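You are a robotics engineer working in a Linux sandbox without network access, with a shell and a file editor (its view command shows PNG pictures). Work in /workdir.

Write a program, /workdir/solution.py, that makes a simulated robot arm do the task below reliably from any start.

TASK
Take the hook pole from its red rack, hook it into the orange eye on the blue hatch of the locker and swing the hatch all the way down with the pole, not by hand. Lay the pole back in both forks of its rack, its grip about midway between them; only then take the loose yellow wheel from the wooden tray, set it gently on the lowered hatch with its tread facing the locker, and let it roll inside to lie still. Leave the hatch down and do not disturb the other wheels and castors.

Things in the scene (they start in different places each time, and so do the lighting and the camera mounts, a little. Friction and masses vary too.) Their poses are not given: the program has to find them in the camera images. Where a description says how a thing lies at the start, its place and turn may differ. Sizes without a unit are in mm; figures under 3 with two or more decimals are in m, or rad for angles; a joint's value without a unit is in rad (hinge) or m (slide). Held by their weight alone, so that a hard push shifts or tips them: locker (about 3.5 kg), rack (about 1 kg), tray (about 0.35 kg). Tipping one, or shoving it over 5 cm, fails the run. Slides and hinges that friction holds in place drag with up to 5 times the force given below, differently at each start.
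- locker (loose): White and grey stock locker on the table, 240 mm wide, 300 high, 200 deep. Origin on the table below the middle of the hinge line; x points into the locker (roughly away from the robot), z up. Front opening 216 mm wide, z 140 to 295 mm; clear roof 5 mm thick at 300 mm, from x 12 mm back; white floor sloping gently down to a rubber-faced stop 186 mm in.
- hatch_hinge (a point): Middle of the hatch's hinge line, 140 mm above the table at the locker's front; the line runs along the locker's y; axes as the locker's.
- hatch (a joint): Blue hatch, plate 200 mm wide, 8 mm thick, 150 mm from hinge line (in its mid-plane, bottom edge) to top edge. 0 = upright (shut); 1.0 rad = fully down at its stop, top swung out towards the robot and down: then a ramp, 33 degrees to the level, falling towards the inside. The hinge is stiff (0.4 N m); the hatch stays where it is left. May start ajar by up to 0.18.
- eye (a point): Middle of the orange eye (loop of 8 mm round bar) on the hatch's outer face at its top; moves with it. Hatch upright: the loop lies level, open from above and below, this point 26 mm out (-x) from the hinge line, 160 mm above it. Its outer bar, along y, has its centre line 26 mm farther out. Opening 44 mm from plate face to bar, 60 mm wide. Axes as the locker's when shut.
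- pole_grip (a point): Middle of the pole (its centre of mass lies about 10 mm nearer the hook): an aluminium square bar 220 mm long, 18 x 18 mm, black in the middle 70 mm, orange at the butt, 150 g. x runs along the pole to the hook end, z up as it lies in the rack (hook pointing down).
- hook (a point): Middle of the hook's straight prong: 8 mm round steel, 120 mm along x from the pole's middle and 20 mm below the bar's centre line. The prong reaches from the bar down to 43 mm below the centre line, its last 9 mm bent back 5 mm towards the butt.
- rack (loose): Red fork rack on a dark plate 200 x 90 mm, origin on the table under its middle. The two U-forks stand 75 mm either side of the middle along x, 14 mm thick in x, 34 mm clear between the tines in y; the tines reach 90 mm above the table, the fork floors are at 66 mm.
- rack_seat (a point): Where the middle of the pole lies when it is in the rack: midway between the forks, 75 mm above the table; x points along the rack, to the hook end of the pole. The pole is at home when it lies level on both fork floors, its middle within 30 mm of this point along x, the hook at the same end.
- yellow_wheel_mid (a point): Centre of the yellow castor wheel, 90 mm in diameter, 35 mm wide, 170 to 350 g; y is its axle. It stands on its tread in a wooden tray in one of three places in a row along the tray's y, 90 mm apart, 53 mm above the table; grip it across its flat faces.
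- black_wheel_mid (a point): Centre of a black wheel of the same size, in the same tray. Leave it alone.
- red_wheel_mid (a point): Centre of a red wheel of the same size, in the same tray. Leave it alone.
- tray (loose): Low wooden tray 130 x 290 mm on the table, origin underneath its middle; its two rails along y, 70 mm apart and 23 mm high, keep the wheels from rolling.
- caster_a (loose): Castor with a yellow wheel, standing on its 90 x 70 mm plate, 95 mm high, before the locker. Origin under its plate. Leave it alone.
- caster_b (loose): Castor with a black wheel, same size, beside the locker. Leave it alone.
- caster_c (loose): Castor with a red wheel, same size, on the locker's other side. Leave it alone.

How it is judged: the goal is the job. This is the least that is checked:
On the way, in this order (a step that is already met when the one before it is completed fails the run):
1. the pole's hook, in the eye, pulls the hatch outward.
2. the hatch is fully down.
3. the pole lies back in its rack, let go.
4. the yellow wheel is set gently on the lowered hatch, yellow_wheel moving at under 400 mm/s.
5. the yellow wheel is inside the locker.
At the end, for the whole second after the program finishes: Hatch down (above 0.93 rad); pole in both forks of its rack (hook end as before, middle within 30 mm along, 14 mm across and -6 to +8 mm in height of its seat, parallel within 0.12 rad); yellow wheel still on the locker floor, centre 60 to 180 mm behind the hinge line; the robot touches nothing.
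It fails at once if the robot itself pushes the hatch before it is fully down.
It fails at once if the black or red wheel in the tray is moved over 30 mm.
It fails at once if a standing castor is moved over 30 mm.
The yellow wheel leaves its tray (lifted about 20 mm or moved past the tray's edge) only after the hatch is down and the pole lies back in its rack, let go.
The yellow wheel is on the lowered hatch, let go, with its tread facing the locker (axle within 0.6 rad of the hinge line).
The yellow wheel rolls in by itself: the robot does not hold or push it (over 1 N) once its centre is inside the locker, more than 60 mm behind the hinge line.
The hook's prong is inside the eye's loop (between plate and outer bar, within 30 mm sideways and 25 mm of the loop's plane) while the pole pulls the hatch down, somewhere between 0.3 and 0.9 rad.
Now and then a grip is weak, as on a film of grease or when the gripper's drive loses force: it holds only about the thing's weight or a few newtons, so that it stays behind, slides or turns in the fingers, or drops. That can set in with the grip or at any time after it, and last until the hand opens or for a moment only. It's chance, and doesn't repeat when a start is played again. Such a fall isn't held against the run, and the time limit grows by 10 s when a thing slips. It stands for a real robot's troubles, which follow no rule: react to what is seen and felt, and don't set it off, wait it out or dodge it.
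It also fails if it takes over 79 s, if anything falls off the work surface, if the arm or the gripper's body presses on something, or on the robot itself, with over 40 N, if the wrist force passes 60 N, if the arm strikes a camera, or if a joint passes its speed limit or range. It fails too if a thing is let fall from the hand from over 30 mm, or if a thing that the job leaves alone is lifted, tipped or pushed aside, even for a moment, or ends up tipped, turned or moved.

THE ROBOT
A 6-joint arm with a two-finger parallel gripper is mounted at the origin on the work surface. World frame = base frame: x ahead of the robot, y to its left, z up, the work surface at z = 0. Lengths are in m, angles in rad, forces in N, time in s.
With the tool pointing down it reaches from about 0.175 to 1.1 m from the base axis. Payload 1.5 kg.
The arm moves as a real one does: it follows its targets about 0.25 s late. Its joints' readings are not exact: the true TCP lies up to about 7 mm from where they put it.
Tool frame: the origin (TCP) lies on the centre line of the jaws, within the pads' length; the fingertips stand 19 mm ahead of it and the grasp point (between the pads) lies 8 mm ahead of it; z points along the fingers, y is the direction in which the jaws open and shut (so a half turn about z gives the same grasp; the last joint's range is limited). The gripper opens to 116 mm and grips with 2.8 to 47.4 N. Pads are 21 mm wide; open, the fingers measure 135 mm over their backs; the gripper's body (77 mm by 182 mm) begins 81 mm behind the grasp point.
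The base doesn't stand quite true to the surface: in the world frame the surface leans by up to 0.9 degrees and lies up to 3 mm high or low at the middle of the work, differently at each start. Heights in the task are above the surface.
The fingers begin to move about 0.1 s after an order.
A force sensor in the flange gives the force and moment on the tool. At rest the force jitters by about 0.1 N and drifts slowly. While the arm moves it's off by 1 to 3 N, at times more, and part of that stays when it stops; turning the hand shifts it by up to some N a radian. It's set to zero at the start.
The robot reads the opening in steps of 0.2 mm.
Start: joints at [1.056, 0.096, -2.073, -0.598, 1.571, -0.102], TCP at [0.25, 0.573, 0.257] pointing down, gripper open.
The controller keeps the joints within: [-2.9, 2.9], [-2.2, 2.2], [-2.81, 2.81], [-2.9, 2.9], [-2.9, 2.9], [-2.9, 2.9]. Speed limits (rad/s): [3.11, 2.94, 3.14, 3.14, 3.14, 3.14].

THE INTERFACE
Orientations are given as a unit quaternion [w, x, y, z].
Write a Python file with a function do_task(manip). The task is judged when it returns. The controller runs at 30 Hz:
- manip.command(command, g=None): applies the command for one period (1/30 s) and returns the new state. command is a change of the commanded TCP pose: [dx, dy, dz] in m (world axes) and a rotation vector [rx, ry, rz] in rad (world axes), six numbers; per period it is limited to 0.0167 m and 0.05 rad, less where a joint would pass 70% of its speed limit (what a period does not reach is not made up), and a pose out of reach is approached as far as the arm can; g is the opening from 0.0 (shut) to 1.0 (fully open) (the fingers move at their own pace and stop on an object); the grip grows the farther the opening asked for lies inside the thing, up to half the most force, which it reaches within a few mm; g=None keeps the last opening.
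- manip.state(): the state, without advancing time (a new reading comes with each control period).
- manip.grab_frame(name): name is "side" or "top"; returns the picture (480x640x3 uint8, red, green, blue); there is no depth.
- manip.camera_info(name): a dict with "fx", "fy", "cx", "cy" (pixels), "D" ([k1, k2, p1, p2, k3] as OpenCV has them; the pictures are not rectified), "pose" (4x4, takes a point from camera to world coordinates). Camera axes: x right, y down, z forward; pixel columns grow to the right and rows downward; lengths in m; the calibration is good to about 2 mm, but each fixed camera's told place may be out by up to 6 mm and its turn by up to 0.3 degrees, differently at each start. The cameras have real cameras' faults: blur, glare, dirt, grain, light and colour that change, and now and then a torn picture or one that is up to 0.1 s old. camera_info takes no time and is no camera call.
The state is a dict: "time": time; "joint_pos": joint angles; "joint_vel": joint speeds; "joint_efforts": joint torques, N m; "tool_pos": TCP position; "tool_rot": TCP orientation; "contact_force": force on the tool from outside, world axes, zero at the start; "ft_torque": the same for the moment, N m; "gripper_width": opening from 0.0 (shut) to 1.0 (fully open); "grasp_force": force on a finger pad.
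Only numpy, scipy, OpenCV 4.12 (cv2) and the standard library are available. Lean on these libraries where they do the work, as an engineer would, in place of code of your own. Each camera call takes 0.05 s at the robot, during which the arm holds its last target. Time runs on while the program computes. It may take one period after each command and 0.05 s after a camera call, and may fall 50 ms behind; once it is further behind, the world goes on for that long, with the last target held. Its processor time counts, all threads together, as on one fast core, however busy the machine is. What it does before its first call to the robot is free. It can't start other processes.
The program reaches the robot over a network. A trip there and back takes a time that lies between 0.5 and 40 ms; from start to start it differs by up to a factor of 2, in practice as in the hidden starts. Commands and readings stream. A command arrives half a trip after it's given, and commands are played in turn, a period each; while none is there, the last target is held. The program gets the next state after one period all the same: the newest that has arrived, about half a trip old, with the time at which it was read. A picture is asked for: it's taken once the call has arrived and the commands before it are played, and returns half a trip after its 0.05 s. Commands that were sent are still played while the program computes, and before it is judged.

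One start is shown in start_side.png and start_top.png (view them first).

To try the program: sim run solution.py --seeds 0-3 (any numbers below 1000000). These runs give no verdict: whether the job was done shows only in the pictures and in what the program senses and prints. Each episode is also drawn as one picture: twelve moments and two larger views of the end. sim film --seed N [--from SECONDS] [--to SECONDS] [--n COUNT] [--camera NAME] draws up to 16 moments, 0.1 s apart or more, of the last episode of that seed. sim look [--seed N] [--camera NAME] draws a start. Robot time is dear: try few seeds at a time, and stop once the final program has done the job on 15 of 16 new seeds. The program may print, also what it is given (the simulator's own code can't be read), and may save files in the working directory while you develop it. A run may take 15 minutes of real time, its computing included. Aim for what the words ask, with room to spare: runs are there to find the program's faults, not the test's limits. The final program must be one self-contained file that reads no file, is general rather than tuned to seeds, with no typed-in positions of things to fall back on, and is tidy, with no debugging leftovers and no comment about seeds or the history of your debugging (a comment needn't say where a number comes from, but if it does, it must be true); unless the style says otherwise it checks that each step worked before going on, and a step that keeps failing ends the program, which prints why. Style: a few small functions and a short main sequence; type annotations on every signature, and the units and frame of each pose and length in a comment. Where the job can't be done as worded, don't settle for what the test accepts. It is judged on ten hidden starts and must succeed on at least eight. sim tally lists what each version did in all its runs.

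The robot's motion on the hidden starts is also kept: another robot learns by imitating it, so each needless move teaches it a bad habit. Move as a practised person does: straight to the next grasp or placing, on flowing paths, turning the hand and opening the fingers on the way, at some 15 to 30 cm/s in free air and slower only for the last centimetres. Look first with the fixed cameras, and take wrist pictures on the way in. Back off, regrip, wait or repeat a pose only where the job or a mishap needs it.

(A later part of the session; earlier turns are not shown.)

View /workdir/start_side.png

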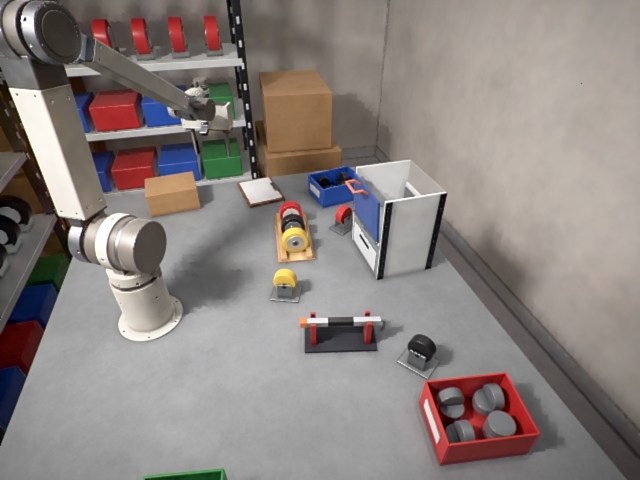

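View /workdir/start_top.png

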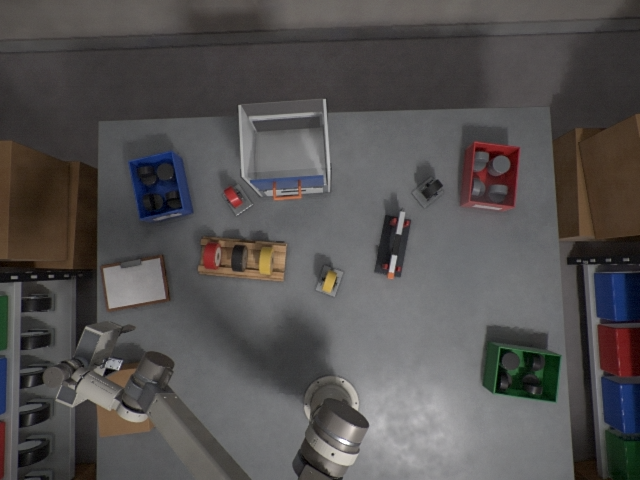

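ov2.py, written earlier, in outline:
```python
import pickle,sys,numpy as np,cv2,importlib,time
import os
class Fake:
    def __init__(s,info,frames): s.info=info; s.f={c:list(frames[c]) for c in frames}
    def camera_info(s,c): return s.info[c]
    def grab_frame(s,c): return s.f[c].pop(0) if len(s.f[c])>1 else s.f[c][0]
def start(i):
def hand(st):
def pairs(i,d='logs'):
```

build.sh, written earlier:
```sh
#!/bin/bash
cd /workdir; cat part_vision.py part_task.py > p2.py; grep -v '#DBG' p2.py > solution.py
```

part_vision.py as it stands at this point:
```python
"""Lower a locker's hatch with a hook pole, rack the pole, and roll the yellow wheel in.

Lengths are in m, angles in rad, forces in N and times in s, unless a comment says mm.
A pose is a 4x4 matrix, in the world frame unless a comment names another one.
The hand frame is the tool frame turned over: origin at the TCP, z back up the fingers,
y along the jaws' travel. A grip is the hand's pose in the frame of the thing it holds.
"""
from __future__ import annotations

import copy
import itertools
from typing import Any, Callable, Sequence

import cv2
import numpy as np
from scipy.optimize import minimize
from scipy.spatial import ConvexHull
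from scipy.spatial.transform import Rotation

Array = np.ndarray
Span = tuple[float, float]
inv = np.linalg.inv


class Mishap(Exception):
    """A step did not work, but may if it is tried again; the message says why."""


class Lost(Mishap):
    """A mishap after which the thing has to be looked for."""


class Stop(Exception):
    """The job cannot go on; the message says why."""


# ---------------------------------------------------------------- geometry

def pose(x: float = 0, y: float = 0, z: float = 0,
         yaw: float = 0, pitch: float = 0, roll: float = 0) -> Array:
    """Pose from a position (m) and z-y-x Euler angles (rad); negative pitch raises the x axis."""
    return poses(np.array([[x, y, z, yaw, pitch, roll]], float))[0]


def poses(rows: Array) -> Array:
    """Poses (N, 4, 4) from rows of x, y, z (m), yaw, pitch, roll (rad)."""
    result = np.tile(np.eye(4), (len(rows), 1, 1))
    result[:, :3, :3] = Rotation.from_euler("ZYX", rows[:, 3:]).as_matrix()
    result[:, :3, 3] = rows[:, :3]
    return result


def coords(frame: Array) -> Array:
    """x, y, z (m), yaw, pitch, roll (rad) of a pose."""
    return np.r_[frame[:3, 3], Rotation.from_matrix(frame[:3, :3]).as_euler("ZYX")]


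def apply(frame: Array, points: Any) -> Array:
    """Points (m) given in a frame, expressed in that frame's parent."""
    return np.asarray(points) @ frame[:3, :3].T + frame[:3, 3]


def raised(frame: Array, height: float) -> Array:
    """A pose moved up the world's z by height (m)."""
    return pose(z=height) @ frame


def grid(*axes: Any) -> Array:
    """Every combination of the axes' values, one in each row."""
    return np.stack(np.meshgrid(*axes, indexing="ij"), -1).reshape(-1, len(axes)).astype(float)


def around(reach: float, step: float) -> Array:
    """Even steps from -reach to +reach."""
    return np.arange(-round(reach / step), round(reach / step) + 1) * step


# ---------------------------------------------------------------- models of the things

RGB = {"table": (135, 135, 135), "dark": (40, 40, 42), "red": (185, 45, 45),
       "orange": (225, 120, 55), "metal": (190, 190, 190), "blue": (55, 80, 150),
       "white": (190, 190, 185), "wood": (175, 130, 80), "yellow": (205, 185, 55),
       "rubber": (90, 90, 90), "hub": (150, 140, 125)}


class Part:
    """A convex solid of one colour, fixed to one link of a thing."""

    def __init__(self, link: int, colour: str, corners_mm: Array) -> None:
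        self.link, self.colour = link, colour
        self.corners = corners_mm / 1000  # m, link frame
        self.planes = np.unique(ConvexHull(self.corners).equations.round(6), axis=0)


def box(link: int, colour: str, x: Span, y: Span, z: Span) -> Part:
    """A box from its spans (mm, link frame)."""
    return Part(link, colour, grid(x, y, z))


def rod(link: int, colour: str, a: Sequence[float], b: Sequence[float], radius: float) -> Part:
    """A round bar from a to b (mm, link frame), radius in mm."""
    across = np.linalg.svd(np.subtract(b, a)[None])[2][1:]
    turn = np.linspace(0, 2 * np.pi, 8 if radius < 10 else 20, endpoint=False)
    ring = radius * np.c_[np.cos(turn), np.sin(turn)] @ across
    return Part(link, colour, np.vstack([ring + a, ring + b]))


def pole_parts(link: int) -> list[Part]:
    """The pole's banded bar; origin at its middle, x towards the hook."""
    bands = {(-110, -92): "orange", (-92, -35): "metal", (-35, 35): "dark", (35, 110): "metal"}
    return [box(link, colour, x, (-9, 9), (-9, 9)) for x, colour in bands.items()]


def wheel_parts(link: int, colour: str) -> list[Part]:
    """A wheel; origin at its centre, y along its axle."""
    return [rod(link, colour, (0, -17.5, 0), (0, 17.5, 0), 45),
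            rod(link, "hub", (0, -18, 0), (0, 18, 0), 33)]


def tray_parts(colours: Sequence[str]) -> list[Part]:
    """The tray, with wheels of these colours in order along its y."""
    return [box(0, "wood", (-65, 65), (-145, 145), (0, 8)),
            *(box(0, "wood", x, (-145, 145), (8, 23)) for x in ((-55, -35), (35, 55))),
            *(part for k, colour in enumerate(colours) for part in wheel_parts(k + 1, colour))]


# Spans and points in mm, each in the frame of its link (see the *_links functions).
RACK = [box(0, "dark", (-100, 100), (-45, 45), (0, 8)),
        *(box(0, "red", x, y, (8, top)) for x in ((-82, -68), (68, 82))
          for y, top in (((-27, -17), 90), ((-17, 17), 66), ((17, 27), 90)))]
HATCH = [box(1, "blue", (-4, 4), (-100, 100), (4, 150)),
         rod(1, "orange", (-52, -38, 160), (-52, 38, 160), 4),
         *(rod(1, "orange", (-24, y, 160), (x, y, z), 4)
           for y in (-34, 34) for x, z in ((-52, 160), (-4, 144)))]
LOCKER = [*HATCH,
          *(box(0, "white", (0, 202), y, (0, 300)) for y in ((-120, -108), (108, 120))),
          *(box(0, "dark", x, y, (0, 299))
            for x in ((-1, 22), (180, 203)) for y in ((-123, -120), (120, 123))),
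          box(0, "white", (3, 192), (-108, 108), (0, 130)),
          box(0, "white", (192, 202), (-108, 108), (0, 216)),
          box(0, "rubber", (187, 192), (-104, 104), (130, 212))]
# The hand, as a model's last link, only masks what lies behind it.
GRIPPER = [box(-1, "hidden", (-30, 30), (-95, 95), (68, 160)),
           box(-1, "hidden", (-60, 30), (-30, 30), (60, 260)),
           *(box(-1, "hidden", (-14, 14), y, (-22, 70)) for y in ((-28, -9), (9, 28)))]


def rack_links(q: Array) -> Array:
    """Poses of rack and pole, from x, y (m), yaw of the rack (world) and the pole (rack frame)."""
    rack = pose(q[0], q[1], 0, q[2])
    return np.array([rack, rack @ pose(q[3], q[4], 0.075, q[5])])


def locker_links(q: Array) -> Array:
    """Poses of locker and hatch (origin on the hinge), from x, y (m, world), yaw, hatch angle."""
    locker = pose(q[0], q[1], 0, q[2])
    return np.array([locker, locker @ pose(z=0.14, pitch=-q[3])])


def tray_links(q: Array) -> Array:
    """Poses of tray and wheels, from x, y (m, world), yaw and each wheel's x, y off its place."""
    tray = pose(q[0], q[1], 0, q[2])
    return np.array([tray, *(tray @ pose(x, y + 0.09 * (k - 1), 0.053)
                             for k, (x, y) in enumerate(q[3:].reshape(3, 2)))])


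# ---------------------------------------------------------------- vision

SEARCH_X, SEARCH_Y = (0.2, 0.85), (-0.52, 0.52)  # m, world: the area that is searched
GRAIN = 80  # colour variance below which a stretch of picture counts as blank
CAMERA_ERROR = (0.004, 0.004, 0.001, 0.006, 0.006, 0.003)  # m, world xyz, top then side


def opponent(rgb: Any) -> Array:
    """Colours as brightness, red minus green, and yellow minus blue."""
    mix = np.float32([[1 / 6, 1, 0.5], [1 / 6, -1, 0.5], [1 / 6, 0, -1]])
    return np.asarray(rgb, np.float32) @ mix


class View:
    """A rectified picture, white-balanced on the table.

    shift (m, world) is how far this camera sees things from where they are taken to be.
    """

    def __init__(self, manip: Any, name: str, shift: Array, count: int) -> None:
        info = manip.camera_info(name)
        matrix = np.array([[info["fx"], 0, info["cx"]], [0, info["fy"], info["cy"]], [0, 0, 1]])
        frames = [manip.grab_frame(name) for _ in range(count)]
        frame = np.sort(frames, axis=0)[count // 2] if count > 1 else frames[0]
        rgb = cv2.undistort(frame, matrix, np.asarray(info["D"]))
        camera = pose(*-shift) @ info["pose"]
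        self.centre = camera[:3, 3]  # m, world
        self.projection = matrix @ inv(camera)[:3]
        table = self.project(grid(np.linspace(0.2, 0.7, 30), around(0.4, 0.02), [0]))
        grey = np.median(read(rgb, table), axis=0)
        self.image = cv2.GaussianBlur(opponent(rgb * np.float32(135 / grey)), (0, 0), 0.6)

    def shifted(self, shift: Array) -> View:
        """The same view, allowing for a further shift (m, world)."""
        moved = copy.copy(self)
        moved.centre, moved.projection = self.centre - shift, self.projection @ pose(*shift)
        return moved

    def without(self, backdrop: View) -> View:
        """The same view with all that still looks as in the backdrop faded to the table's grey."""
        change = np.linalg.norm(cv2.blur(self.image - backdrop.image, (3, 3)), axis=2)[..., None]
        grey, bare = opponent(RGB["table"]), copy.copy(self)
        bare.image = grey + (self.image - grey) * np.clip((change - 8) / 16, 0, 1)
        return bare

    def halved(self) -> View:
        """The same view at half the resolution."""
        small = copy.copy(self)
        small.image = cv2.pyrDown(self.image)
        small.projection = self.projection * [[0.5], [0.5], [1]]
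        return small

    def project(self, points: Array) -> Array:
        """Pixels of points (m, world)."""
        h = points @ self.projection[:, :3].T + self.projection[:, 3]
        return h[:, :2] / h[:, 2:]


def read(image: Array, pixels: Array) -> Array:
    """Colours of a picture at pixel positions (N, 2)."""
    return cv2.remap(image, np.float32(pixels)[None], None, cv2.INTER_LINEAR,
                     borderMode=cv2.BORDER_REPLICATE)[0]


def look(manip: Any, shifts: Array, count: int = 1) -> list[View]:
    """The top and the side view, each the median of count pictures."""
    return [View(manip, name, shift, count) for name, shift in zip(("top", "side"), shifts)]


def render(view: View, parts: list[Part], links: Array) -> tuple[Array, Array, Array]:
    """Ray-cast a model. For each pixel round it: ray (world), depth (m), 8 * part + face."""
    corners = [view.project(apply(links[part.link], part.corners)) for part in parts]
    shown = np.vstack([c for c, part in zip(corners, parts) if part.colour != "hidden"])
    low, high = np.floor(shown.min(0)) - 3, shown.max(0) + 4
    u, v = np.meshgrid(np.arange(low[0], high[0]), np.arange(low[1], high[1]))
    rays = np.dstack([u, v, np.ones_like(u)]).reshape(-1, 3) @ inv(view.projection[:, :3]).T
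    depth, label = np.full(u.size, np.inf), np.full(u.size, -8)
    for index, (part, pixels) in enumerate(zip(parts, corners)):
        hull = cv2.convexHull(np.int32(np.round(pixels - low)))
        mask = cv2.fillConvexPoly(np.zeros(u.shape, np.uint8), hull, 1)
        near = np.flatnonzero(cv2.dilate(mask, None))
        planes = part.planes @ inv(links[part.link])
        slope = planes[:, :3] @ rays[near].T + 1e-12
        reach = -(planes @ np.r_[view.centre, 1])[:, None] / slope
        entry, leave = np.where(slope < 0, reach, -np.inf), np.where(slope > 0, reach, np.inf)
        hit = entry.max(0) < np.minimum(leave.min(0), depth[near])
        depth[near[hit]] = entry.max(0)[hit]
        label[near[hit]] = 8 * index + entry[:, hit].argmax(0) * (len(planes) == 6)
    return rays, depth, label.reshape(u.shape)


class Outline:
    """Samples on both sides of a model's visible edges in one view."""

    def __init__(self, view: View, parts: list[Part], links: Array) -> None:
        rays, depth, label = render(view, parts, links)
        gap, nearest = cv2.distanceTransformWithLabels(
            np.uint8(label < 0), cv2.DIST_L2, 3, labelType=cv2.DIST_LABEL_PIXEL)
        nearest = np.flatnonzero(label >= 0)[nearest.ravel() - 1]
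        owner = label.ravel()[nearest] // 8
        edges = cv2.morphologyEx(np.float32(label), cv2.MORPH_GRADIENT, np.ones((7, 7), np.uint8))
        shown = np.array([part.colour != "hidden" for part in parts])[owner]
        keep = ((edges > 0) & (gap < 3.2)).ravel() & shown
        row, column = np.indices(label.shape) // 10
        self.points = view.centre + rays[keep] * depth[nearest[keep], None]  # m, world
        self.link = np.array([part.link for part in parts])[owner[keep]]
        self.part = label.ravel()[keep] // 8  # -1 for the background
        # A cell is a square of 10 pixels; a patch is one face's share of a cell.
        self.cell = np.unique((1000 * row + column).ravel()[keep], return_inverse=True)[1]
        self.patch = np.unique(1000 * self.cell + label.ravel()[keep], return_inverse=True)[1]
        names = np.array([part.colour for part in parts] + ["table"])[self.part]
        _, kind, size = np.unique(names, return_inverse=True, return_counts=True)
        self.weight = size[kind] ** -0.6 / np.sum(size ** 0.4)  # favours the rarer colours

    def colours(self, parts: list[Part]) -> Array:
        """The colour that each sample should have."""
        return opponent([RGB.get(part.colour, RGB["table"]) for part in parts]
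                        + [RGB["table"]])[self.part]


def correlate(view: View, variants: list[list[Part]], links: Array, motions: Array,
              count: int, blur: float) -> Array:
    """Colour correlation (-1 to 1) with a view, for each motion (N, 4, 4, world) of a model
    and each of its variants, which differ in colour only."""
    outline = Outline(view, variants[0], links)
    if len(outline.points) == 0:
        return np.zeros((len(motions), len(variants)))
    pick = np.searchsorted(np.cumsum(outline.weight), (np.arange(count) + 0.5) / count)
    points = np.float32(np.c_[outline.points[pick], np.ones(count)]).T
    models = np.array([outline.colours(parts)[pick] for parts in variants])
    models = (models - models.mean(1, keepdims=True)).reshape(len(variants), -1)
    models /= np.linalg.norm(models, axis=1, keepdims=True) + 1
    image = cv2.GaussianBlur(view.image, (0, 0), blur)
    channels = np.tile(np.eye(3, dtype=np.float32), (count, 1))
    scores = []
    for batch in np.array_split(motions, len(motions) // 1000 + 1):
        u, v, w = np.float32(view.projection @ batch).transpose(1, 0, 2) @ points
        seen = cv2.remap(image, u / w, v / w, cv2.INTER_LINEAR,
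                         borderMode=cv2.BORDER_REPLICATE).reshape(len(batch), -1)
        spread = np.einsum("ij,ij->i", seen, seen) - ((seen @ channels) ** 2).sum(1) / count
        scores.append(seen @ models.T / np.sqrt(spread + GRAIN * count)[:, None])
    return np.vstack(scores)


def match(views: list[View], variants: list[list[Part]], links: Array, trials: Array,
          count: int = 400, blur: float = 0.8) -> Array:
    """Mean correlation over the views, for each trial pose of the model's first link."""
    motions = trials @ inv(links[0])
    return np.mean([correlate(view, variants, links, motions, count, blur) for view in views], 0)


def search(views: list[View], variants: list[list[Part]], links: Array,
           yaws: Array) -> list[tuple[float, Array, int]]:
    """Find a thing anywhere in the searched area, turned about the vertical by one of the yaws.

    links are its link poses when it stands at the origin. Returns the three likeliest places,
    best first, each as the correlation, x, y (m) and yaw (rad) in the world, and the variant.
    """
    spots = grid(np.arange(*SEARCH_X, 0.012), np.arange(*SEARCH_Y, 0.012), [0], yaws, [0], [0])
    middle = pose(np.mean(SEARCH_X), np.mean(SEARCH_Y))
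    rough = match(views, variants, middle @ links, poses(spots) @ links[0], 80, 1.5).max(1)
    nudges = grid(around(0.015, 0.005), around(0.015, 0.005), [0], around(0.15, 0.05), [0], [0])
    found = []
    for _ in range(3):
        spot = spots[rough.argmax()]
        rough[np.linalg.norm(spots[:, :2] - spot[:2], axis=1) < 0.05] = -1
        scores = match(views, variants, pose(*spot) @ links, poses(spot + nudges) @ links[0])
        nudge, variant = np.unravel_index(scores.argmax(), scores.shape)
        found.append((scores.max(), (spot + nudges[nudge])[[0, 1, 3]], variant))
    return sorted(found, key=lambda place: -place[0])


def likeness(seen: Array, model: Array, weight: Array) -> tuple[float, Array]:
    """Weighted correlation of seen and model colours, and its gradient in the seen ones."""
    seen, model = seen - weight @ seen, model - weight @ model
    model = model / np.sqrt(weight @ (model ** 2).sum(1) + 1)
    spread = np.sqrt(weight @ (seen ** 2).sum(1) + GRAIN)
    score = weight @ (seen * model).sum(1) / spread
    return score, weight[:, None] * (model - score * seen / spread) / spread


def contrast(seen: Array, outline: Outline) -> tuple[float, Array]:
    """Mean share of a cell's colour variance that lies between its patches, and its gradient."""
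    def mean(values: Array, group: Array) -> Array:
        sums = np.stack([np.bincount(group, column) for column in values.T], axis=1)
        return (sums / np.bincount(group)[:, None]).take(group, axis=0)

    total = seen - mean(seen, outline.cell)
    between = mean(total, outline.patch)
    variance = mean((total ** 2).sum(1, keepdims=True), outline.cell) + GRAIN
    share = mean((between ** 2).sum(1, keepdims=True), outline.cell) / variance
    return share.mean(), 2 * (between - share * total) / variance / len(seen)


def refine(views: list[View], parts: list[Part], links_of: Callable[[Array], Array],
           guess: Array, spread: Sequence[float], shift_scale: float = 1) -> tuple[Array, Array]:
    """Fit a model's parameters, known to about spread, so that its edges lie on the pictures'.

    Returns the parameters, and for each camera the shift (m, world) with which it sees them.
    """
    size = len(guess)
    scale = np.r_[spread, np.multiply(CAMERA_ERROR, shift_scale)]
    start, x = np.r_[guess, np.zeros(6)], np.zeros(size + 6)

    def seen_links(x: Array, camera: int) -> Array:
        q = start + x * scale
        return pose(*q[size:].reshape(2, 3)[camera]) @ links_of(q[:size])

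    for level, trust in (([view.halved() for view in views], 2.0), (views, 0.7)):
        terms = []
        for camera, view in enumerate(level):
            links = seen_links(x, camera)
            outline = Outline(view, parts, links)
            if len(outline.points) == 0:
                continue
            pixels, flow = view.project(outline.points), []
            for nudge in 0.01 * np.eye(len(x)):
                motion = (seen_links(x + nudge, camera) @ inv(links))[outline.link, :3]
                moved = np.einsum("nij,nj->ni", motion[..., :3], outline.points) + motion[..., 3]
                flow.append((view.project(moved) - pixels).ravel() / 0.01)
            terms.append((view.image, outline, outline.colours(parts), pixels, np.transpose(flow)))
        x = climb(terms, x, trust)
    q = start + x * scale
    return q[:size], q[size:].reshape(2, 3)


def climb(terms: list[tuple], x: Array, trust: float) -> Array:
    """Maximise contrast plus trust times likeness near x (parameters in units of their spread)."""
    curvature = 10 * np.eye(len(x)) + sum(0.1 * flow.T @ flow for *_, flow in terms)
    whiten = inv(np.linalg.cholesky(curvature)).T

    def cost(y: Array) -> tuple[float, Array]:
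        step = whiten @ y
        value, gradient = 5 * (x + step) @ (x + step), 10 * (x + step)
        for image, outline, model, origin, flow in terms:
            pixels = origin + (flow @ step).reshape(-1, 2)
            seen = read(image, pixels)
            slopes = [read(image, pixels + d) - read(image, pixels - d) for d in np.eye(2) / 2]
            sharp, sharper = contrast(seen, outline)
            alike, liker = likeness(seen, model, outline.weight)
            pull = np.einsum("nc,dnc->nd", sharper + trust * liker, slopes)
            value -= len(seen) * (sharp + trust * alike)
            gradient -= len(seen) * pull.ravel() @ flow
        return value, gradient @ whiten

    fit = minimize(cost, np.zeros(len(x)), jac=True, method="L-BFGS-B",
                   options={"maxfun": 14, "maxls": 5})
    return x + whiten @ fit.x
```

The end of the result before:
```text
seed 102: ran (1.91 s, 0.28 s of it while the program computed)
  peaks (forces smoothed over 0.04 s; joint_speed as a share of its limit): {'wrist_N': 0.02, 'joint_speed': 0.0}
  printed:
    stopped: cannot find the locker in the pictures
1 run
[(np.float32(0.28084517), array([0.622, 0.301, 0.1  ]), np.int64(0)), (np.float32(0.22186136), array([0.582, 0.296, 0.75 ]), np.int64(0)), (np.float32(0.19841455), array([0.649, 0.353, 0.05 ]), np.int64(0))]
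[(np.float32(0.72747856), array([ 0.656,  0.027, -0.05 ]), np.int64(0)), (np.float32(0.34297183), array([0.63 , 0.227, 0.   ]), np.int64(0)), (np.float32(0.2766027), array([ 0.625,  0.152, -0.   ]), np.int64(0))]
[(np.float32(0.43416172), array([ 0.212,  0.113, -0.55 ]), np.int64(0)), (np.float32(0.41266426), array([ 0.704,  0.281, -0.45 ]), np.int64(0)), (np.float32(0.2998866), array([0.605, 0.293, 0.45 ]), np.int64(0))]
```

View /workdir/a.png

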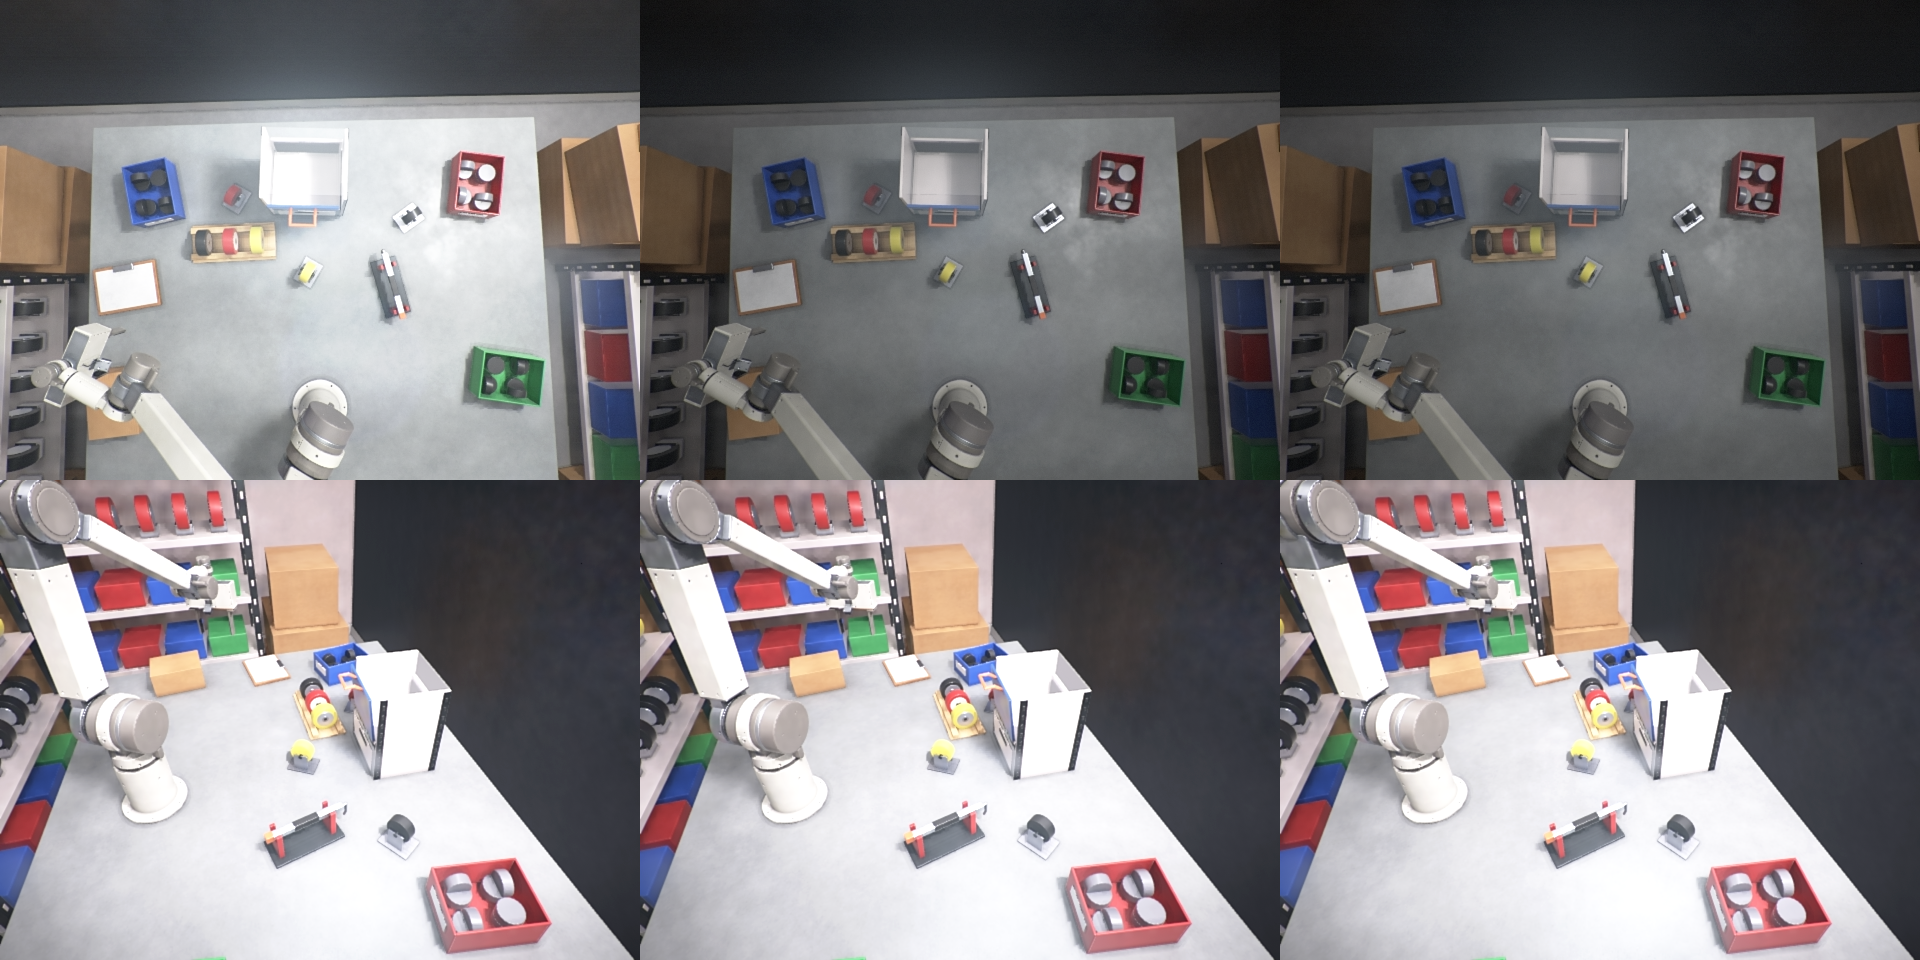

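```bash
cd /workdir && cat grab.py; ls data | head -20
```

```text
import numpy as np, cv2, pickle, os, time
def do_task(manip):
    d={'state':manip.state()}
    for c in ('top','side'):
        d[c+'_info']=manip.camera_info(c)
        d[c]=[manip.grab_frame(c) for _ in range(3)]
    n='%d'%(abs(d['top_info']['pose'][0,3])*1e7)
    print('FILE',n)
    pickle.dump(d,open('/workdir/data/%s.pkl'%n,'wb'))
s0.pkl
s1.pkl
s10.pkl
s11.pkl
s2.pkl
s3.pkl
s4.pkl
s5.pkl
s6.pkl
s7.pkl
s8.pkl
s9.pkl
```

```bash
cd /workdir && sim run grab.py --seeds 200-229 > g.log 2>&1; awk '/^seed/{s=$2;sub(":","",s)} /FILE/{print "mv data/"$2".pkl data/s"s".pkl"}' g.log | sh; head -5 g.log; cat > t17.py <<'EOF'
from ov2 import *
import itertools
seeds=list(range(28))+[102]+list(range(200,230))
orders=list(itertools.permutations(("yellow","red","dark")))
things={'rack':([S.RACK+S.pole_parts(1)],S.rack_links(np.zeros(6))),'locker':([S.LOCKER],S.locker_links(np.r_[0,0,0,.09])),'tray':([S.tray_parts(o) for o in orders],S.tray_links(np.zeros(9)))}
for i in seeds:
    v=S.look(start(i),np.zeros((2,3)),3); out=[]
    for n,(var,links) in things.items():
        r=S.search(v,var,links,S.around(.6,.15)); t=S.search(v[:1],var,links,S.around(.6,.15))
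        def sc(p,w): 
            M=S.pose(p[1][0],p[1][1],0,p[1][2]); return S.match(w,var,M@links,(M@links[0])[None])[0,p[2]]
        d=np.linalg.norm(r[0][1][:2]-t[0][1][:2])
        out.append('%s %.2f(%.2f,%.2f)/%.2f top %.2f/%.2f yaw %5.2f %s'%(n,r[0][0],sc(r[0],v[:1]),sc(r[0],v[1:]),r[1][0],t[0][0],t[1][0],r[0][1][2],'DIFF' if d>.02 or r[0][2]!=t[0][2] else '    '))
    print('%3d'%i,*out)
EOF
python3 t17.py
```

```text
seed 200: ran (1.62 s)
  peaks (forces smoothed over 0.04 s; joint_speed as a share of its limit): {'wrist_N': 0.02, 'joint_speed': 0.0}
  printed:
    FILE 4562446
seed 201: ran (1.62 s)
  0 rack 0.59(0.54,0.64)/0.36 top 0.59/0.41 yaw  0.00      locker 0.52(0.54,0.50)/0.31 top 0.53/0.52 yaw -0.10 DIFF tray 0.76(0.78,0.72)/0.67 top 0.83/0.71 yaw -0.10     
  1 rack 0.62(0.61,0.66)/0.47 top 0.72/0.42 yaw  0.00      locker 0.53(0.68,0.42)/0.28 top 0.74/0.37 yaw  0.10      tray 0.70(0.74,0.66)/0.58 top 0.79/0.67 yaw -0.05     
  2 rack 0.74(0.82,0.67)/0.41 top 0.80/0.39 yaw -0.10      locker 0.58(0.73,0.44)/0.32 top 0.72/0.43 yaw -0.10      tray 0.71(0.78,0.65)/0.59 top 0.78/0.72 yaw  0.25     
  3 rack 0.65(0.65,0.61)/0.40 top 0.69/0.41 yaw  0.10      locker 0.56(0.65,0.45)/0.24 top 0.67/0.48 yaw  0.05      tray 0.74(0.79,0.69)/0.61 top 0.78/0.70 yaw  0.05     
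  4 rack 0.62(0.72,0.50)/0.39 top 0.73/0.44 yaw  0.20      locker 0.77(0.81,0.74)/0.39 top 0.79/0.52 yaw -0.10      tray 0.77(0.80,0.73)/0.65 top 0.79/0.71 yaw  0.05     
  5 rack 0.53(0.49,0.58)/0.36 top 0.51/0.40 yaw -0.25      locker 0.52(0.67,0.44)/0.27 top 0.68/0.53 yaw -0.10      tray 0.75(0.81,0.67)/0.66 top 0.83/0.75 yaw  0.15     
  6 rack 0.57(0.68,0.47)/0.33 top 0.69/0.46 yaw  0.10      locker 0.65(0.65,0.59)/0.37 top 0.74/0.43 yaw  0.00      tray 0.71(0.73,0.68)/0.61 top 0.77/0.71 yaw  0.20     
  7 rack 0.74(0.75,0.70)/0.34 top 0.81/0.41 yaw  0.15      locker 0.58(0.64,0.46)/0.26 top 0.71/0.54 yaw -0.10      tray 0.73(0.77,0.70)/0.61 top 0.79/0.73 yaw -0.10     
  8 rack 0.73(0.75,0.73)/0.38 top 0.74/0.47 yaw -0.20      locker 0.55(0.74,0.36)/0.26 top 0.73/0.44 yaw  0.05      tray 0.76(0.77,0.74)/0.44 top 0.77/0.48 yaw  0.05     
  9 rack 0.61(0.67,0.49)/0.31 top 0.75/0.37 yaw -0.25      locker 0.52(0.52,0.54)/0.33 top 0.74/0.44 yaw  0.05      tray 0.64(0.62,0.69)/0.55 top 0.71/0.65 yaw  0.10     
 10 rack 0.52(0.62,0.37)/0.36 top 0.64/0.40 yaw -0.00      locker 0.69(0.75,0.60)/0.33 top 0.79/0.49 yaw -0.10      tray 0.74(0.80,0.66)/0.66 top 0.84/0.77 yaw  0.20     
 11 rack 0.69(0.65,0.75)/0.34 top 0.70/0.41 yaw  0.25      locker 0.54(0.54,0.55)/0.28 top 0.58/0.33 yaw -0.15      tray 0.53(0.40,0.69)/0.48 top 0.44/0.38 yaw -0.05     
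 12 rack 0.72(0.66,0.77)/0.42 top 0.72/0.46 yaw  0.20      locker 0.58(0.65,0.54)/0.26 top 0.75/0.37 yaw -0.10      tray 0.72(0.80,0.68)/0.68 top 0.79/0.74 yaw  0.00     
 13 rack 0.56(0.56,0.58)/0.33 top 0.56/0.42 yaw  0.20      locker 0.55(0.63,0.46)/0.30 top 0.67/0.43 yaw -0.10      tray 0.72(0.72,0.71)/0.44 top 0.82/0.46 yaw -0.15     
 14 rack 0.73(0.75,0.71)/0.38 top 0.74/0.45 yaw  0.00      locker 0.56(0.63,0.48)/0.30 top 0.73/0.39 yaw  0.10      tray 0.77(0.77,0.77)/0.62 top 0.79/0.69 yaw  0.00     
 15 rack 0.74(0.74,0.78)/0.47 top 0.72/0.39 yaw  0.00      locker 0.61(0.71,0.57)/0.31 top 0.67/0.42 yaw -0.10      tray 0.78(0.79,0.71)/0.49 top 0.80/0.48 yaw  0.10     
 16 rack 0.61(0.62,0.66)/0.38 top 0.64/0.42 yaw -0.25      locker 0.71(0.66,0.67)/0.21 top 0.79/0.37 yaw -0.05      tray 0.82(0.81,0.82)/0.48 top 0.84/0.49 yaw -0.20     
 17 rack 0.65(0.72,0.57)/0.38 top 0.73/0.44 yaw  0.10      locker 0.69(0.69,0.68)/0.34 top 0.69/0.48 yaw -0.05      tray 0.75(0.76,0.74)/0.67 top 0.78/0.72 yaw  0.00     
 18 rack 0.64(0.66,0.58)/0.42 top 0.67/0.36 yaw -0.05      locker 0.57(0.63,0.52)/0.25 top 0.64/0.39 yaw -0.15      tray 0.71(0.78,0.65)/0.43 top 0.77/0.49 yaw  0.20     
 19 rack 0.68(0.60,0.79)/0.39 top 0.59/0.40 yaw -0.10      locker 0.71(0.73,0.73)/0.26 top 0.76/0.47 yaw -0.10      tray 0.83(0.82,0.84)/0.45 top 0.82/0.45 yaw  0.15     
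 20 rack 0.59(0.56,0.68)/0.39 top 0.59/0.49 yaw  0.10      locker 0.75(0.73,0.77)/0.36 top 0.75/0.36 yaw  0.00      tray 0.77(0.77,0.76)/0.65 top 0.76/0.74 yaw -0.10     
 21 rack 0.66(0.70,0.59)/0.36 top 0.73/0.41 yaw  0.25      locker 0.50(0.68,0.32)/0.22 top 0.68/0.48 yaw -0.10      tray 0.72(0.75,0.67)/0.63 top 0.82/0.69 yaw  0.00     
 22 rack 0.65(0.64,0.65)/0.21 top 0.64/0.40 yaw -0.25      locker 0.64(0.70,0.57)/0.32 top 0.71/0.48 yaw  0.05      tray 0.72(0.76,0.67)/0.47 top 0.77/0.46 yaw  0.10     
 23 rack 0.66(0.66,0.66)/0.34 top 0.66/0.37 yaw  0.10      locker 0.63(0.61,0.64)/0.33 top 0.71/0.41 yaw -0.10      tray 0.77(0.77,0.72)/0.41 top 0.81/0.50 yaw -0.05     
 24 rack 0.57(0.66,0.47)/0.35 top 0.66/0.46 yaw  0.15      locker 0.57(0.79,0.33)/0.28 top 0.79/0.42 yaw  0.00      tray 0.65(0.83,0.45)/0.56 top 0.84/0.74 yaw  0.15     
 25 rack 0.66(0.61,0.72)/0.44 top 0.76/0.39 yaw -0.20      locker 0.53(0.67,0.37)/0.32 top 0.68/0.44 yaw -0.05      tray 0.74(0.75,0.71)/0.65 top 0.79/0.72 yaw  0.10     
 26 rack 0.67(0.60,0.72)/0.42 top 0.72/0.43 yaw  0.05      locker 0.58(0.73,0.44)/0.35 top 0.77/0.47 yaw  0.05      tray 0.74(0.78,0.69)/0.51 top 0.77/0.40 yaw  0.15     
 27 rack 0.63(0.74,0.56)/0.45 top 0.78/0.44 yaw -0.10      locker 0.49(0.67,0.37)/0.23 top 0.66/0.41 yaw  0.00      tray 0.77(0.77,0.76)/0.65 top 0.80/0.74 yaw -0.05     
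102 rack 0.62(0.62,0.61)/0.36 top 0.63/0.42 yaw  0.25      locker 0.28(0.17,0.37)/0.22 top 0.73/0.34 yaw  0.10 DIFF tray 0.73(0.73,0.73)/0.60 top 0.79/0.71 yaw  0.00     
200 rack 0.58(0.66,0.51)/0.36 top 0.73/0.36 yaw -0.25      locker 0.61(0.73,0.47)/0.25 top 0.79/0.40 yaw -0.10      tray 0.74(0.74,0.73)/0.39 top 0.80/0.45 yaw  0.20     
201 rack 0.67(0.59,0.73)/0.38 top 0.62/0.44 yaw  0.20      locker 0.67(0.67,0.63)/0.24 top 0.79/0.46 yaw  0.00      tray 0.81(0.78,0.83)/0.47 top 0.83/0.55 yaw -0.10     
202 rack 0.70(0.74,0.63)/0.42 top 0.76/0.44 yaw -0.15      locker 0.66(0.76,0.52)/0.31 top 0.76/0.42 yaw  0.05      tray 0.73(0.78,0.66)/0.64 top 0.79/0.72 yaw  0.10     
203 rack 0.78(0.76,0.78)/0.48 top 0.75/0.38 yaw  0.10      locker 0.66(0.64,0.75)/0.27 top 0.72/0.42 yaw -0.05      tray 0.76(0.78,0.71)/0.72 top 0.80/0.76 yaw -0.20     
204 rack 0.70(0.71,0.68)/0.36 top 0.79/0.40 yaw  0.25      locker 0.49(0.57,0.42)/0.25 top 0.62/0.47 yaw -0.15      tray 0.74(0.74,0.76)/0.62 top 0.80/0.72 yaw -0.25     
205 rack 0.71(0.72,0.73)/0.43 top 0.71/0.47 yaw -0.05      locker 0.67(0.73,0.61)/0.23 top 0.72/0.54 yaw -0.10      tray 0.78(0.75,0.80)/0.65 top 0.78/0.67 yaw  0.00     
206 rack 0.70(0.67,0.73)/0.45 top 0.70/0.41 yaw  0.05      locker 0.63(0.67,0.55)/0.40 top 0.73/0.50 yaw -0.05      tray 0.75(0.76,0.74)/0.68 top 0.75/0.67 yaw  0.00     
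207 rack 0.59(0.60,0.57)/0.40 top 0.71/0.46 yaw  0.10      locker 0.65(0.66,0.57)/0.24 top 0.71/0.40 yaw  0.05      tray 0.75(0.77,0.75)/0.46 top 0.77/0.50 yaw -0.05     
208 rack 0.65(0.61,0.68)/0.37 top 0.65/0.41 yaw -0.10      locker 0.62(0.77,0.46)/0.33 top 0.73/0.45 yaw  0.00      tray 0.75(0.70,0.80)/0.48 top 0.79/0.46 yaw -0.05     
209 rack 0.55(0.61,0.47)/0.40 top 0.72/0.46 yaw -0.20      locker 0.48(0.38,0.61)/0.25 top 0.66/0.41 yaw -0.15      tray 0.72(0.78,0.68)/0.39 top 0.78/0.45 yaw  0.00     
210 rack 0.55(0.70,0.38)/0.39 top 0.73/0.38 yaw  0.15      locker 0.44(0.37,0.54)/0.26 top 0.70/0.35 yaw  0.00 DIFF tray 0.68(0.77,0.58)/0.46 top 0.81/0.51 yaw  0.10     
211 rack 0.68(0.67,0.68)/0.40 top 0.71/0.43 yaw -0.20      locker 0.65(0.69,0.62)/0.29 top 0.71/0.47 yaw  0.05      tray 0.72(0.77,0.69)/0.41 top 0.77/0.45 yaw -0.20     
212 rack 0.56(0.58,0.51)/0.36 top 0.61/0.37 yaw -0.10      locker 0.64(0.70,0.59)/0.28 top 0.71/0.42 yaw  0.05      tray 0.74(0.82,0.69)/0.37 top 0.83/0.51 yaw  0.20     
213 rack 0.70(0.75,0.65)/0.45 top 0.74/0.48 yaw -0.10      locker 0.63(0.61,0.60)/0.26 top 0.64/0.30 yaw  0.00      tray 0.78(0.79,0.77)/0.64 top 0.79/0.75 yaw  0.05     
214 rack 0.69(0.80,0.59)/0.39 top 0.80/0.43 yaw  0.00      locker 0.52(0.63,0.47)/0.27 top 0.75/0.43 yaw  0.10      tray 0.73(0.73,0.68)/0.46 top 0.74/0.38 yaw  0.05     
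215 rack 0.59(0.67,0.55)/0.34 top 0.67/0.38 yaw  0.20      locker 0.56(0.61,0.48)/0.25 top 0.67/0.48 yaw  0.10      tray 0.72(0.74,0.65)/0.63 top 0.81/0.74 yaw -0.10     
216 rack 0.47(0.59,0.36)/0.24 top 0.59/0.46 yaw -0.20      locker 0.58(0.70,0.45)/0.29 top 0.69/0.52 yaw  0.05      tray 0.70(0.83,0.62)/0.59 top 0.82/0.74 yaw  0.35     
217 rack 0.70(0.74,0.66)/0.41 top 0.76/0.37 yaw  0.20      locker 0.67(0.67,0.63)/0.27 top 0.78/0.52 yaw  0.00      tray 0.76(0.74,0.73)/0.69 top 0.79/0.72 yaw  0.05     
218 rack 0.46(0.79,0.12)/0.32 top 0.79/0.37 yaw  0.10      locker 0.45(0.61,0.29)/0.27 top 0.63/0.44 yaw  0.00      tray 0.61(0.71,0.49)/0.52 top 0.76/0.66 yaw  0.10     
219 rack 0.65(0.59,0.71)/0.49 top 0.63/0.49 yaw  0.10      locker 0.64(0.66,0.61)/0.31 top 0.68/0.41 yaw  0.10      tray 0.79(0.83,0.76)/0.65 top 0.81/0.75 yaw  0.05     
220 rack 0.61(0.54,0.70)/0.39 top 0.61/0.39 yaw  0.20      locker 0.57(0.65,0.44)/0.29 top 0.69/0.41 yaw  0.15      tray 0.76(0.79,0.76)/0.68 top 0.82/0.76 yaw  0.05     
221 rack 0.53(0.61,0.48)/0.39 top 0.61/0.41 yaw -0.20      locker 0.66(0.81,0.54)/0.29 top 0.81/0.41 yaw  0.05      tray 0.74(0.82,0.66)/0.67 top 0.83/0.77 yaw  0.05     
222 rack 0.76(0.79,0.73)/0.41 top 0.76/0.39 yaw  0.05      locker 0.48(0.58,0.31)/0.25 top 0.64/0.46 yaw  0.10      tray 0.77(0.79,0.75)/0.64 top 0.79/0.76 yaw  0.15     
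223 rack 0.58(0.73,0.42)/0.42 top 0.74/0.45 yaw -0.10      locker 0.64(0.69,0.57)/0.31 top 0.72/0.39 yaw -0.05      tray 0.75(0.79,0.74)/0.67 top 0.79/0.73 yaw  0.20     
224 rack 0.67(0.67,0.65)/0.36 top 0.66/0.42 yaw -0.05      locker 0.63(0.73,0.47)/0.33 top 0.74/0.46 yaw -0.10      tray 0.73(0.77,0.72)/0.40 top 0.81/0.42 yaw -0.30     
225 rack 0.63(0.65,0.62)/0.35 top 0.66/0.39 yaw -0.10      locker 0.61(0.67,0.56)/0.29 top 0.71/0.48 yaw -0.05      tray 0.75(0.82,0.68)/0.70 top 0.83/0.78 yaw -0.25     
226 rack 0.68(0.75,0.60)/0.35 top 0.78/0.46 yaw  0.10      locker 0.60(0.65,0.52)/0.23 top 0.72/0.34 yaw  0.05      tray 0.69(0.64,0.73)/0.64 top 0.74/0.67 yaw -0.20     
227 rack 0.75(0.76,0.76)/0.44 top 0.77/0.47 yaw -0.20      locker 0.51(0.65,0.42)/0.23 top 0.70/0.35 yaw -0.05      tray 0.81(0.82,0.83)/0.66 top 0.82/0.72 yaw -0.10     
228 rack 0.75(0.73,0.77)/0.47 top 0.74/0.37 yaw -0.20      locker 0.66(0.71,0.57)/0.32 top 0.70/0.42 yaw -0.05      tray 0.70(0.64,0.77)/0.61 top 0.64/0.57 yaw -0.15     
229 rack 0.65(0.68,0.63)/0.40 top 0.69/0.45 yaw -0.05      locker 0.63(0.75,0.52)/0.34 top 0.81/0.45 yaw -0.05      tray 0.72(0.72,0.71)/0.54 top 0.73/0.59 yaw  0.25
```

```bash
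cd /workdir && cp p2.py pold.py && python3 - <<'EOF'
s=open('part_vision.py').read()
a=s.index("    links are its link poses when"); b=s.index("def likeness(")
s=s[:a]+'''    links are its link poses when it stands at the origin. Returns the likeliest places, best
    first, each as the correlation, x, y (m) and yaw (rad) in the world, and the variant.
    """
    spots = grid(np.arange(*SEARCH_X, 0.012), np.arange(*SEARCH_Y, 0.012), [0], yaws, [0], [0])
    middle, trials = pose(np.mean(SEARCH_X), np.mean(SEARCH_Y)) @ links, poses(spots) @ links[0]
    top, side = (match([view], variants, middle, trials, 80, 1.5).max(1) for view in views)
    nudges = grid(around(0.015, 0.005), around(0.015, 0.005), [0], around(0.15, 0.05), [0], [0])

    def polish(spot: Array) -> tuple[float, Array, int]:
        scores = match(views, variants, pose(*spot) @ links, poses(spot + nudges) @ links[0])
        nudge, variant = np.unravel_index(scores.argmax(), scores.shape)
        return scores.max(), spot + nudges[nudge], variant

    found = []
    for rough in (top, top + side):  # the top view has its own say, in case the other misleads
        for _ in range(3):
            spot = spots[rough.argmax()]
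            rough[np.linalg.norm(spots[:, :2] - spot[:2], axis=1) < 0.05] = -1
            found.append(polish(spot))
    found.sort(key=lambda place: -place[0])
    found[0] = polish(found[0][1])
    return [(score, spot[[0, 1, 3]], variant) for score, spot, variant in found]


'''+s[b:]
open('part_vision.py','w').write(s)
EOF
./build.sh; cat > t18.py <<'EOF'
from ov2 import *
import pold
seeds=list(range(28))+[102]+list(range(200,230))
def fit(sc,S):
    out=[]
    for parts,links,sh in ((S.RACK+S.pole_parts(1),np.array([sc.rack,sc.pole]),sc.rack_shifts),(S.LOCKER,sc.locker_at(sc.angle),sc.locker_shifts),(S.tray_parts(sc.colours),S.tray_links(sc.tray_q),sc.tray_shifts)):
        out+=[S.match([v.shifted(s)],[parts],links,links[:1]).item() for v,s in zip(sc.backdrop,sh)]
    return np.array(out).round(2)
for i in seeds:
    t=time.process_time(); n=S.Scene(start(i)); t=time.process_time()-t
    try: o=pold.Scene(start(i))
    except Exception: o=n
    d=np.r_[np.linalg.norm((n.pole-o.pole)[:3,3]),np.linalg.norm((n.locker_at(n.angle)[1]-o.locker_at(o.angle)[1])@[-.026,0,.16,1]),np.linalg.norm((n.wheel-o.wheel)[:3,3])]*1000
    print('%3d %.2fs'%(i,t),d.round(1),'ang %.2f %.2f'%(n.angle,o.angle),fit(n,S),'maxshift',(np.abs([n.rack_shifts,n.locker_shifts,n.tray_shifts]).max((1,2))*1000).round(0),n.colours==o.colours)
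EOF
python3 t18.py
```

```text
  0 5.72s [0. 0. 0.] ang 0.15 0.15 [0.59 0.64 0.63 0.65 0.84 0.72] maxshift [4. 3. 3.] True
  1 5.65s [0.2 1.3 0.1] ang 0.07 0.06 [0.73 0.72 0.8  0.64 0.8  0.79] maxshift [8. 7. 9.] True
  2 5.39s [0.  0.  0.7] ang 0.12 0.12 [0.82 0.68 0.69 0.48 0.77 0.71] maxshift [4. 4. 3.] True
  3 6.35s [0.2 0.  0.1] ang 0.04 0.04 [0.73 0.68 0.7  0.51 0.83 0.73] maxshift [4. 6. 4.] True
  4 6.08s [0. 0. 0.] ang 0.10 0.10 [0.82 0.58 0.8  0.74 0.8  0.78] maxshift [2. 1. 2.] True
  5 5.76s [0.3 0.  0. ] ang 0.02 0.02 [0.54 0.66 0.77 0.55 0.83 0.69] maxshift [4. 5. 3.] True
  6 5.90s [0.2 1.2 0.3] ang 0.18 0.18 [0.74 0.74 0.77 0.66 0.76 0.79] maxshift [6. 7. 7.] True
  7 5.60s [0. 0. 0.] ang 0.08 0.08 [0.82 0.71 0.7  0.59 0.79 0.76] maxshift [ 2. 11.  4.] True
  8 5.79s [0.  0.6 0.2] ang 0.16 0.15 [0.81 0.79 0.8  0.65 0.77 0.78] maxshift [4. 5. 6.] True
  9 5.92s [0.  0.5 0.2] ang 0.13 0.13 [0.8  0.64 0.77 0.66 0.74 0.72] maxshift [ 7.  8. 10.] True
 10 5.91s [0.2 0.  0. ] ang 0.09 0.09 [0.66 0.63 0.81 0.72 0.84 0.74] maxshift [9. 7. 6.] True
 11 6.32s [0. 0. 0.] ang 0.06 0.06 [0.74 0.77 0.61 0.66 0.47 0.71] maxshift [5. 6. 5.] True
 12 6.40s [0.  0.  0.9] ang 0.09 0.09 [0.74 0.79 0.76 0.66 0.82 0.77] maxshift [3. 5. 7.] True
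 13 6.54s [0.  2.2 0.6] ang 0.02 0.03 [0.61 0.65 0.72 0.64 0.83 0.71] maxshift [5. 4. 5.] True
 14 7.01s [0.  0.5 0.2] ang 0.13 0.13 [0.75 0.75 0.78 0.59 0.81 0.8 ] maxshift [4. 5. 4.] True
 15 6.54s [0.  0.  0.3] ang 0.11 0.11 [0.78 0.83 0.74 0.6  0.8  0.82] maxshift [3. 7. 7.] True
 16 6.54s [0.  0.4 0. ] ang 0.13 0.13 [0.69 0.79 0.8  0.69 0.85 0.85] maxshift [4. 5. 3.] True
 17 5.85s [0.2 0.8 0.3] ang 0.05 0.06 [0.79 0.63 0.79 0.73 0.77 0.74] maxshift [4. 3. 2.] True
 18 5.59s [0.2 0.7 0. ] ang 0.19 0.19 [0.75 0.7  0.76 0.69 0.79 0.78] maxshift [1. 6. 9.] True
 19 5.59s [0.  0.4 0. ] ang 0.07 0.07 [0.63 0.81 0.77 0.75 0.82 0.86] maxshift [4. 3. 1.] True
 20 6.48s [0.2 0.  0.5] ang 0.10 0.10 [0.63 0.79 0.79 0.8  0.8  0.85] maxshift [4. 4. 3.] True
 21 5.97s [0. 0. 0.] ang 0.11 0.11 [0.76 0.66 0.75 0.66 0.82 0.71] maxshift [5. 9. 6.] True
 22 6.48s [0.  0.  0.7] ang 0.09 0.09 [0.69 0.74 0.74 0.58 0.78 0.72] maxshift [2. 4. 3.] True
 23 6.09s [0.  0.  0.3] ang 0.13 0.13 [0.67 0.74 0.75 0.69 0.82 0.83] maxshift [3. 6. 8.] True
 24 7.04s [0. 0. 0.] ang 0.12 0.12 [0.7  0.6  0.79 0.61 0.83 0.66] maxshift [ 9.  6. 10.] True
 25 6.76s [0.3 0.1 0.5] ang 0.01 0.00 [0.77 0.78 0.72 0.66 0.8  0.79] maxshift [6. 6. 6.] True
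 26 6.75s [0.2 0.  0.3] ang 0.15 0.15 [0.74 0.74 0.81 0.62 0.8  0.76] maxshift [5. 4. 3.] True
 27 6.03s [0.  0.4 0. ] ang 0.18 0.18 [0.79 0.7  0.74 0.55 0.82 0.79] maxshift [6. 5. 4.] True
102 6.27s [0. 0. 0.] ang 0.14 0.14 [0.71 0.79 0.74 0.42 0.78 0.82] maxshift [8. 8. 7.] True
200 6.32s [0. 0. 1.] ang 0.13 0.13 [0.76 0.73 0.79 0.75 0.81 0.81] maxshift [8. 9. 7.] True
201 5.82s [0. 0. 0.] ang 0.13 0.13 [0.66 0.78 0.8  0.71 0.85 0.85] maxshift [3. 4. 3.] True
202 6.28s [0. 0. 0.] ang 0.08 0.08 [0.77 0.7  0.78 0.65 0.81 0.76] maxshift [5. 6. 6.] True
203 6.31s [0.  0.  0.3] ang 0.08 0.08 [0.78 0.79 0.77 0.77 0.81 0.8 ] maxshift [2. 6. 4.] True
204 6.15s [0.3 0.  0. ] ang 0.02 0.02 [0.8  0.72 0.68 0.63 0.79 0.78] maxshift [2. 8. 4.] True
205 6.75s [0. 0. 0.] ang 0.09 0.09 [0.78 0.75 0.74 0.62 0.77 0.8 ] maxshift [2. 2. 2.] True
206 8.21s [0. 0. 0.] ang 0.17 0.17 [0.77 0.76 0.82 0.69 0.78 0.76] maxshift [4. 4. 2.] True
207 10.95s [0.3 0.3 0. ] ang 0.15 0.15 [0.73 0.65 0.77 0.68 0.79 0.76] maxshift [5. 6. 6.] True
208 10.12s [0.1 0.4 0.7] ang 0.17 0.17 [0.71 0.86 0.81 0.73 0.81 0.84] maxshift [6. 7. 6.] True
209 10.91s [0. 0. 0.] ang 0.04 0.04 [0.78 0.71 0.68 0.66 0.8  0.76] maxshift [ 8. 11.  9.] True
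210 11.62s [0.  0.  0.6] ang 0.01 0.01 [0.75 0.78 0.75 0.65 0.82 0.81] maxshift [12. 12. 12.] True
211 10.57s [0.  0.  0.2] ang 0.07 0.07 [0.73 0.74 0.73 0.7  0.79 0.74] maxshift [6. 4. 4.] True
212 10.39s [0.7 0.  0. ] ang 0.07 0.07 [0.64 0.54 0.74 0.63 0.83 0.69] maxshift [4. 5. 2.] True
213 10.22s [0. 0. 0.] ang 0.09 0.09 [0.76 0.68 0.62 0.65 0.8  0.79] maxshift [4. 2. 4.] True
214 11.30s [0.  0.4 0.8] ang 0.11 0.11 [0.8  0.83 0.77 0.71 0.77 0.82] maxshift [ 9. 12.  6.] True
215 10.75s [0.  0.1 0.1] ang 0.09 0.09 [0.72 0.69 0.7  0.54 0.83 0.71] maxshift [6. 4. 5.] True
216 10.49s [0.4 0.  0.4] ang 0.14 0.14 [0.64 0.44 0.74 0.57 0.84 0.67] maxshift [6. 5. 3.] True
217 10.04s [0.8 0.9 0. ] ang 0.07 0.06 [0.8  0.72 0.82 0.65 0.8  0.79] maxshift [4. 2. 3.] True
218 10.05s [0.  0.  0.2] ang 0.03 0.03 [0.81 0.35 0.68 0.49 0.77 0.63] maxshift [10.  6.  9.] True
219 9.80s [0.  0.  0.1] ang 0.05 0.05 [0.68 0.75 0.79 0.7  0.83 0.84] maxshift [4. 8. 5.] True
220 10.44s [0.  0.4 0.1] ang 0.08 0.07 [0.65 0.8  0.73 0.73 0.83 0.84] maxshift [9. 8. 6.] True
221 9.76s [0. 0. 0.] ang 0.08 0.08 [0.62 0.61 0.8  0.63 0.83 0.73] maxshift [5. 5. 6.] True
222 8.71s [0. 0. 0.] ang 0.16 0.16 [0.8  0.72 0.7  0.66 0.8  0.78] maxshift [ 2. 10.  3.] True
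223 9.09s [0.  0.  0.2] ang 0.15 0.15 [0.76 0.43 0.79 0.65 0.81 0.75] maxshift [4. 2. 3.] True
224 10.44s [0. 0. 0.] ang 0.14 0.14 [0.75 0.71 0.73 0.63 0.81 0.74] maxshift [5. 3. 4.] True
225 10.89s [0. 0. 0.] ang 0.13 0.13 [0.69 0.64 0.78 0.61 0.84 0.7 ] maxshift [4. 3. 3.] True
226 10.45s [0.  0.1 0.2] ang 0.11 0.11 [0.8  0.79 0.72 0.64 0.75 0.82] maxshift [7. 6. 7.] True
227 10.10s [0.  0.5 0. ] ang 0.16 0.16 [0.8  0.75 0.73 0.58 0.82 0.83] maxshift [3. 6. 1.] True
228 11.28s [0.  0.  0.2] ang 0.15 0.15 [0.77 0.82 0.78 0.68 0.64 0.81] maxshift [3. 5. 5.] True
229 10.97s [0. 0. 0.] ang 0.11 0.11 [0.74 0.7  0.84 0.64 0.72 0.73] maxshift [4. 4. 3.] True
```

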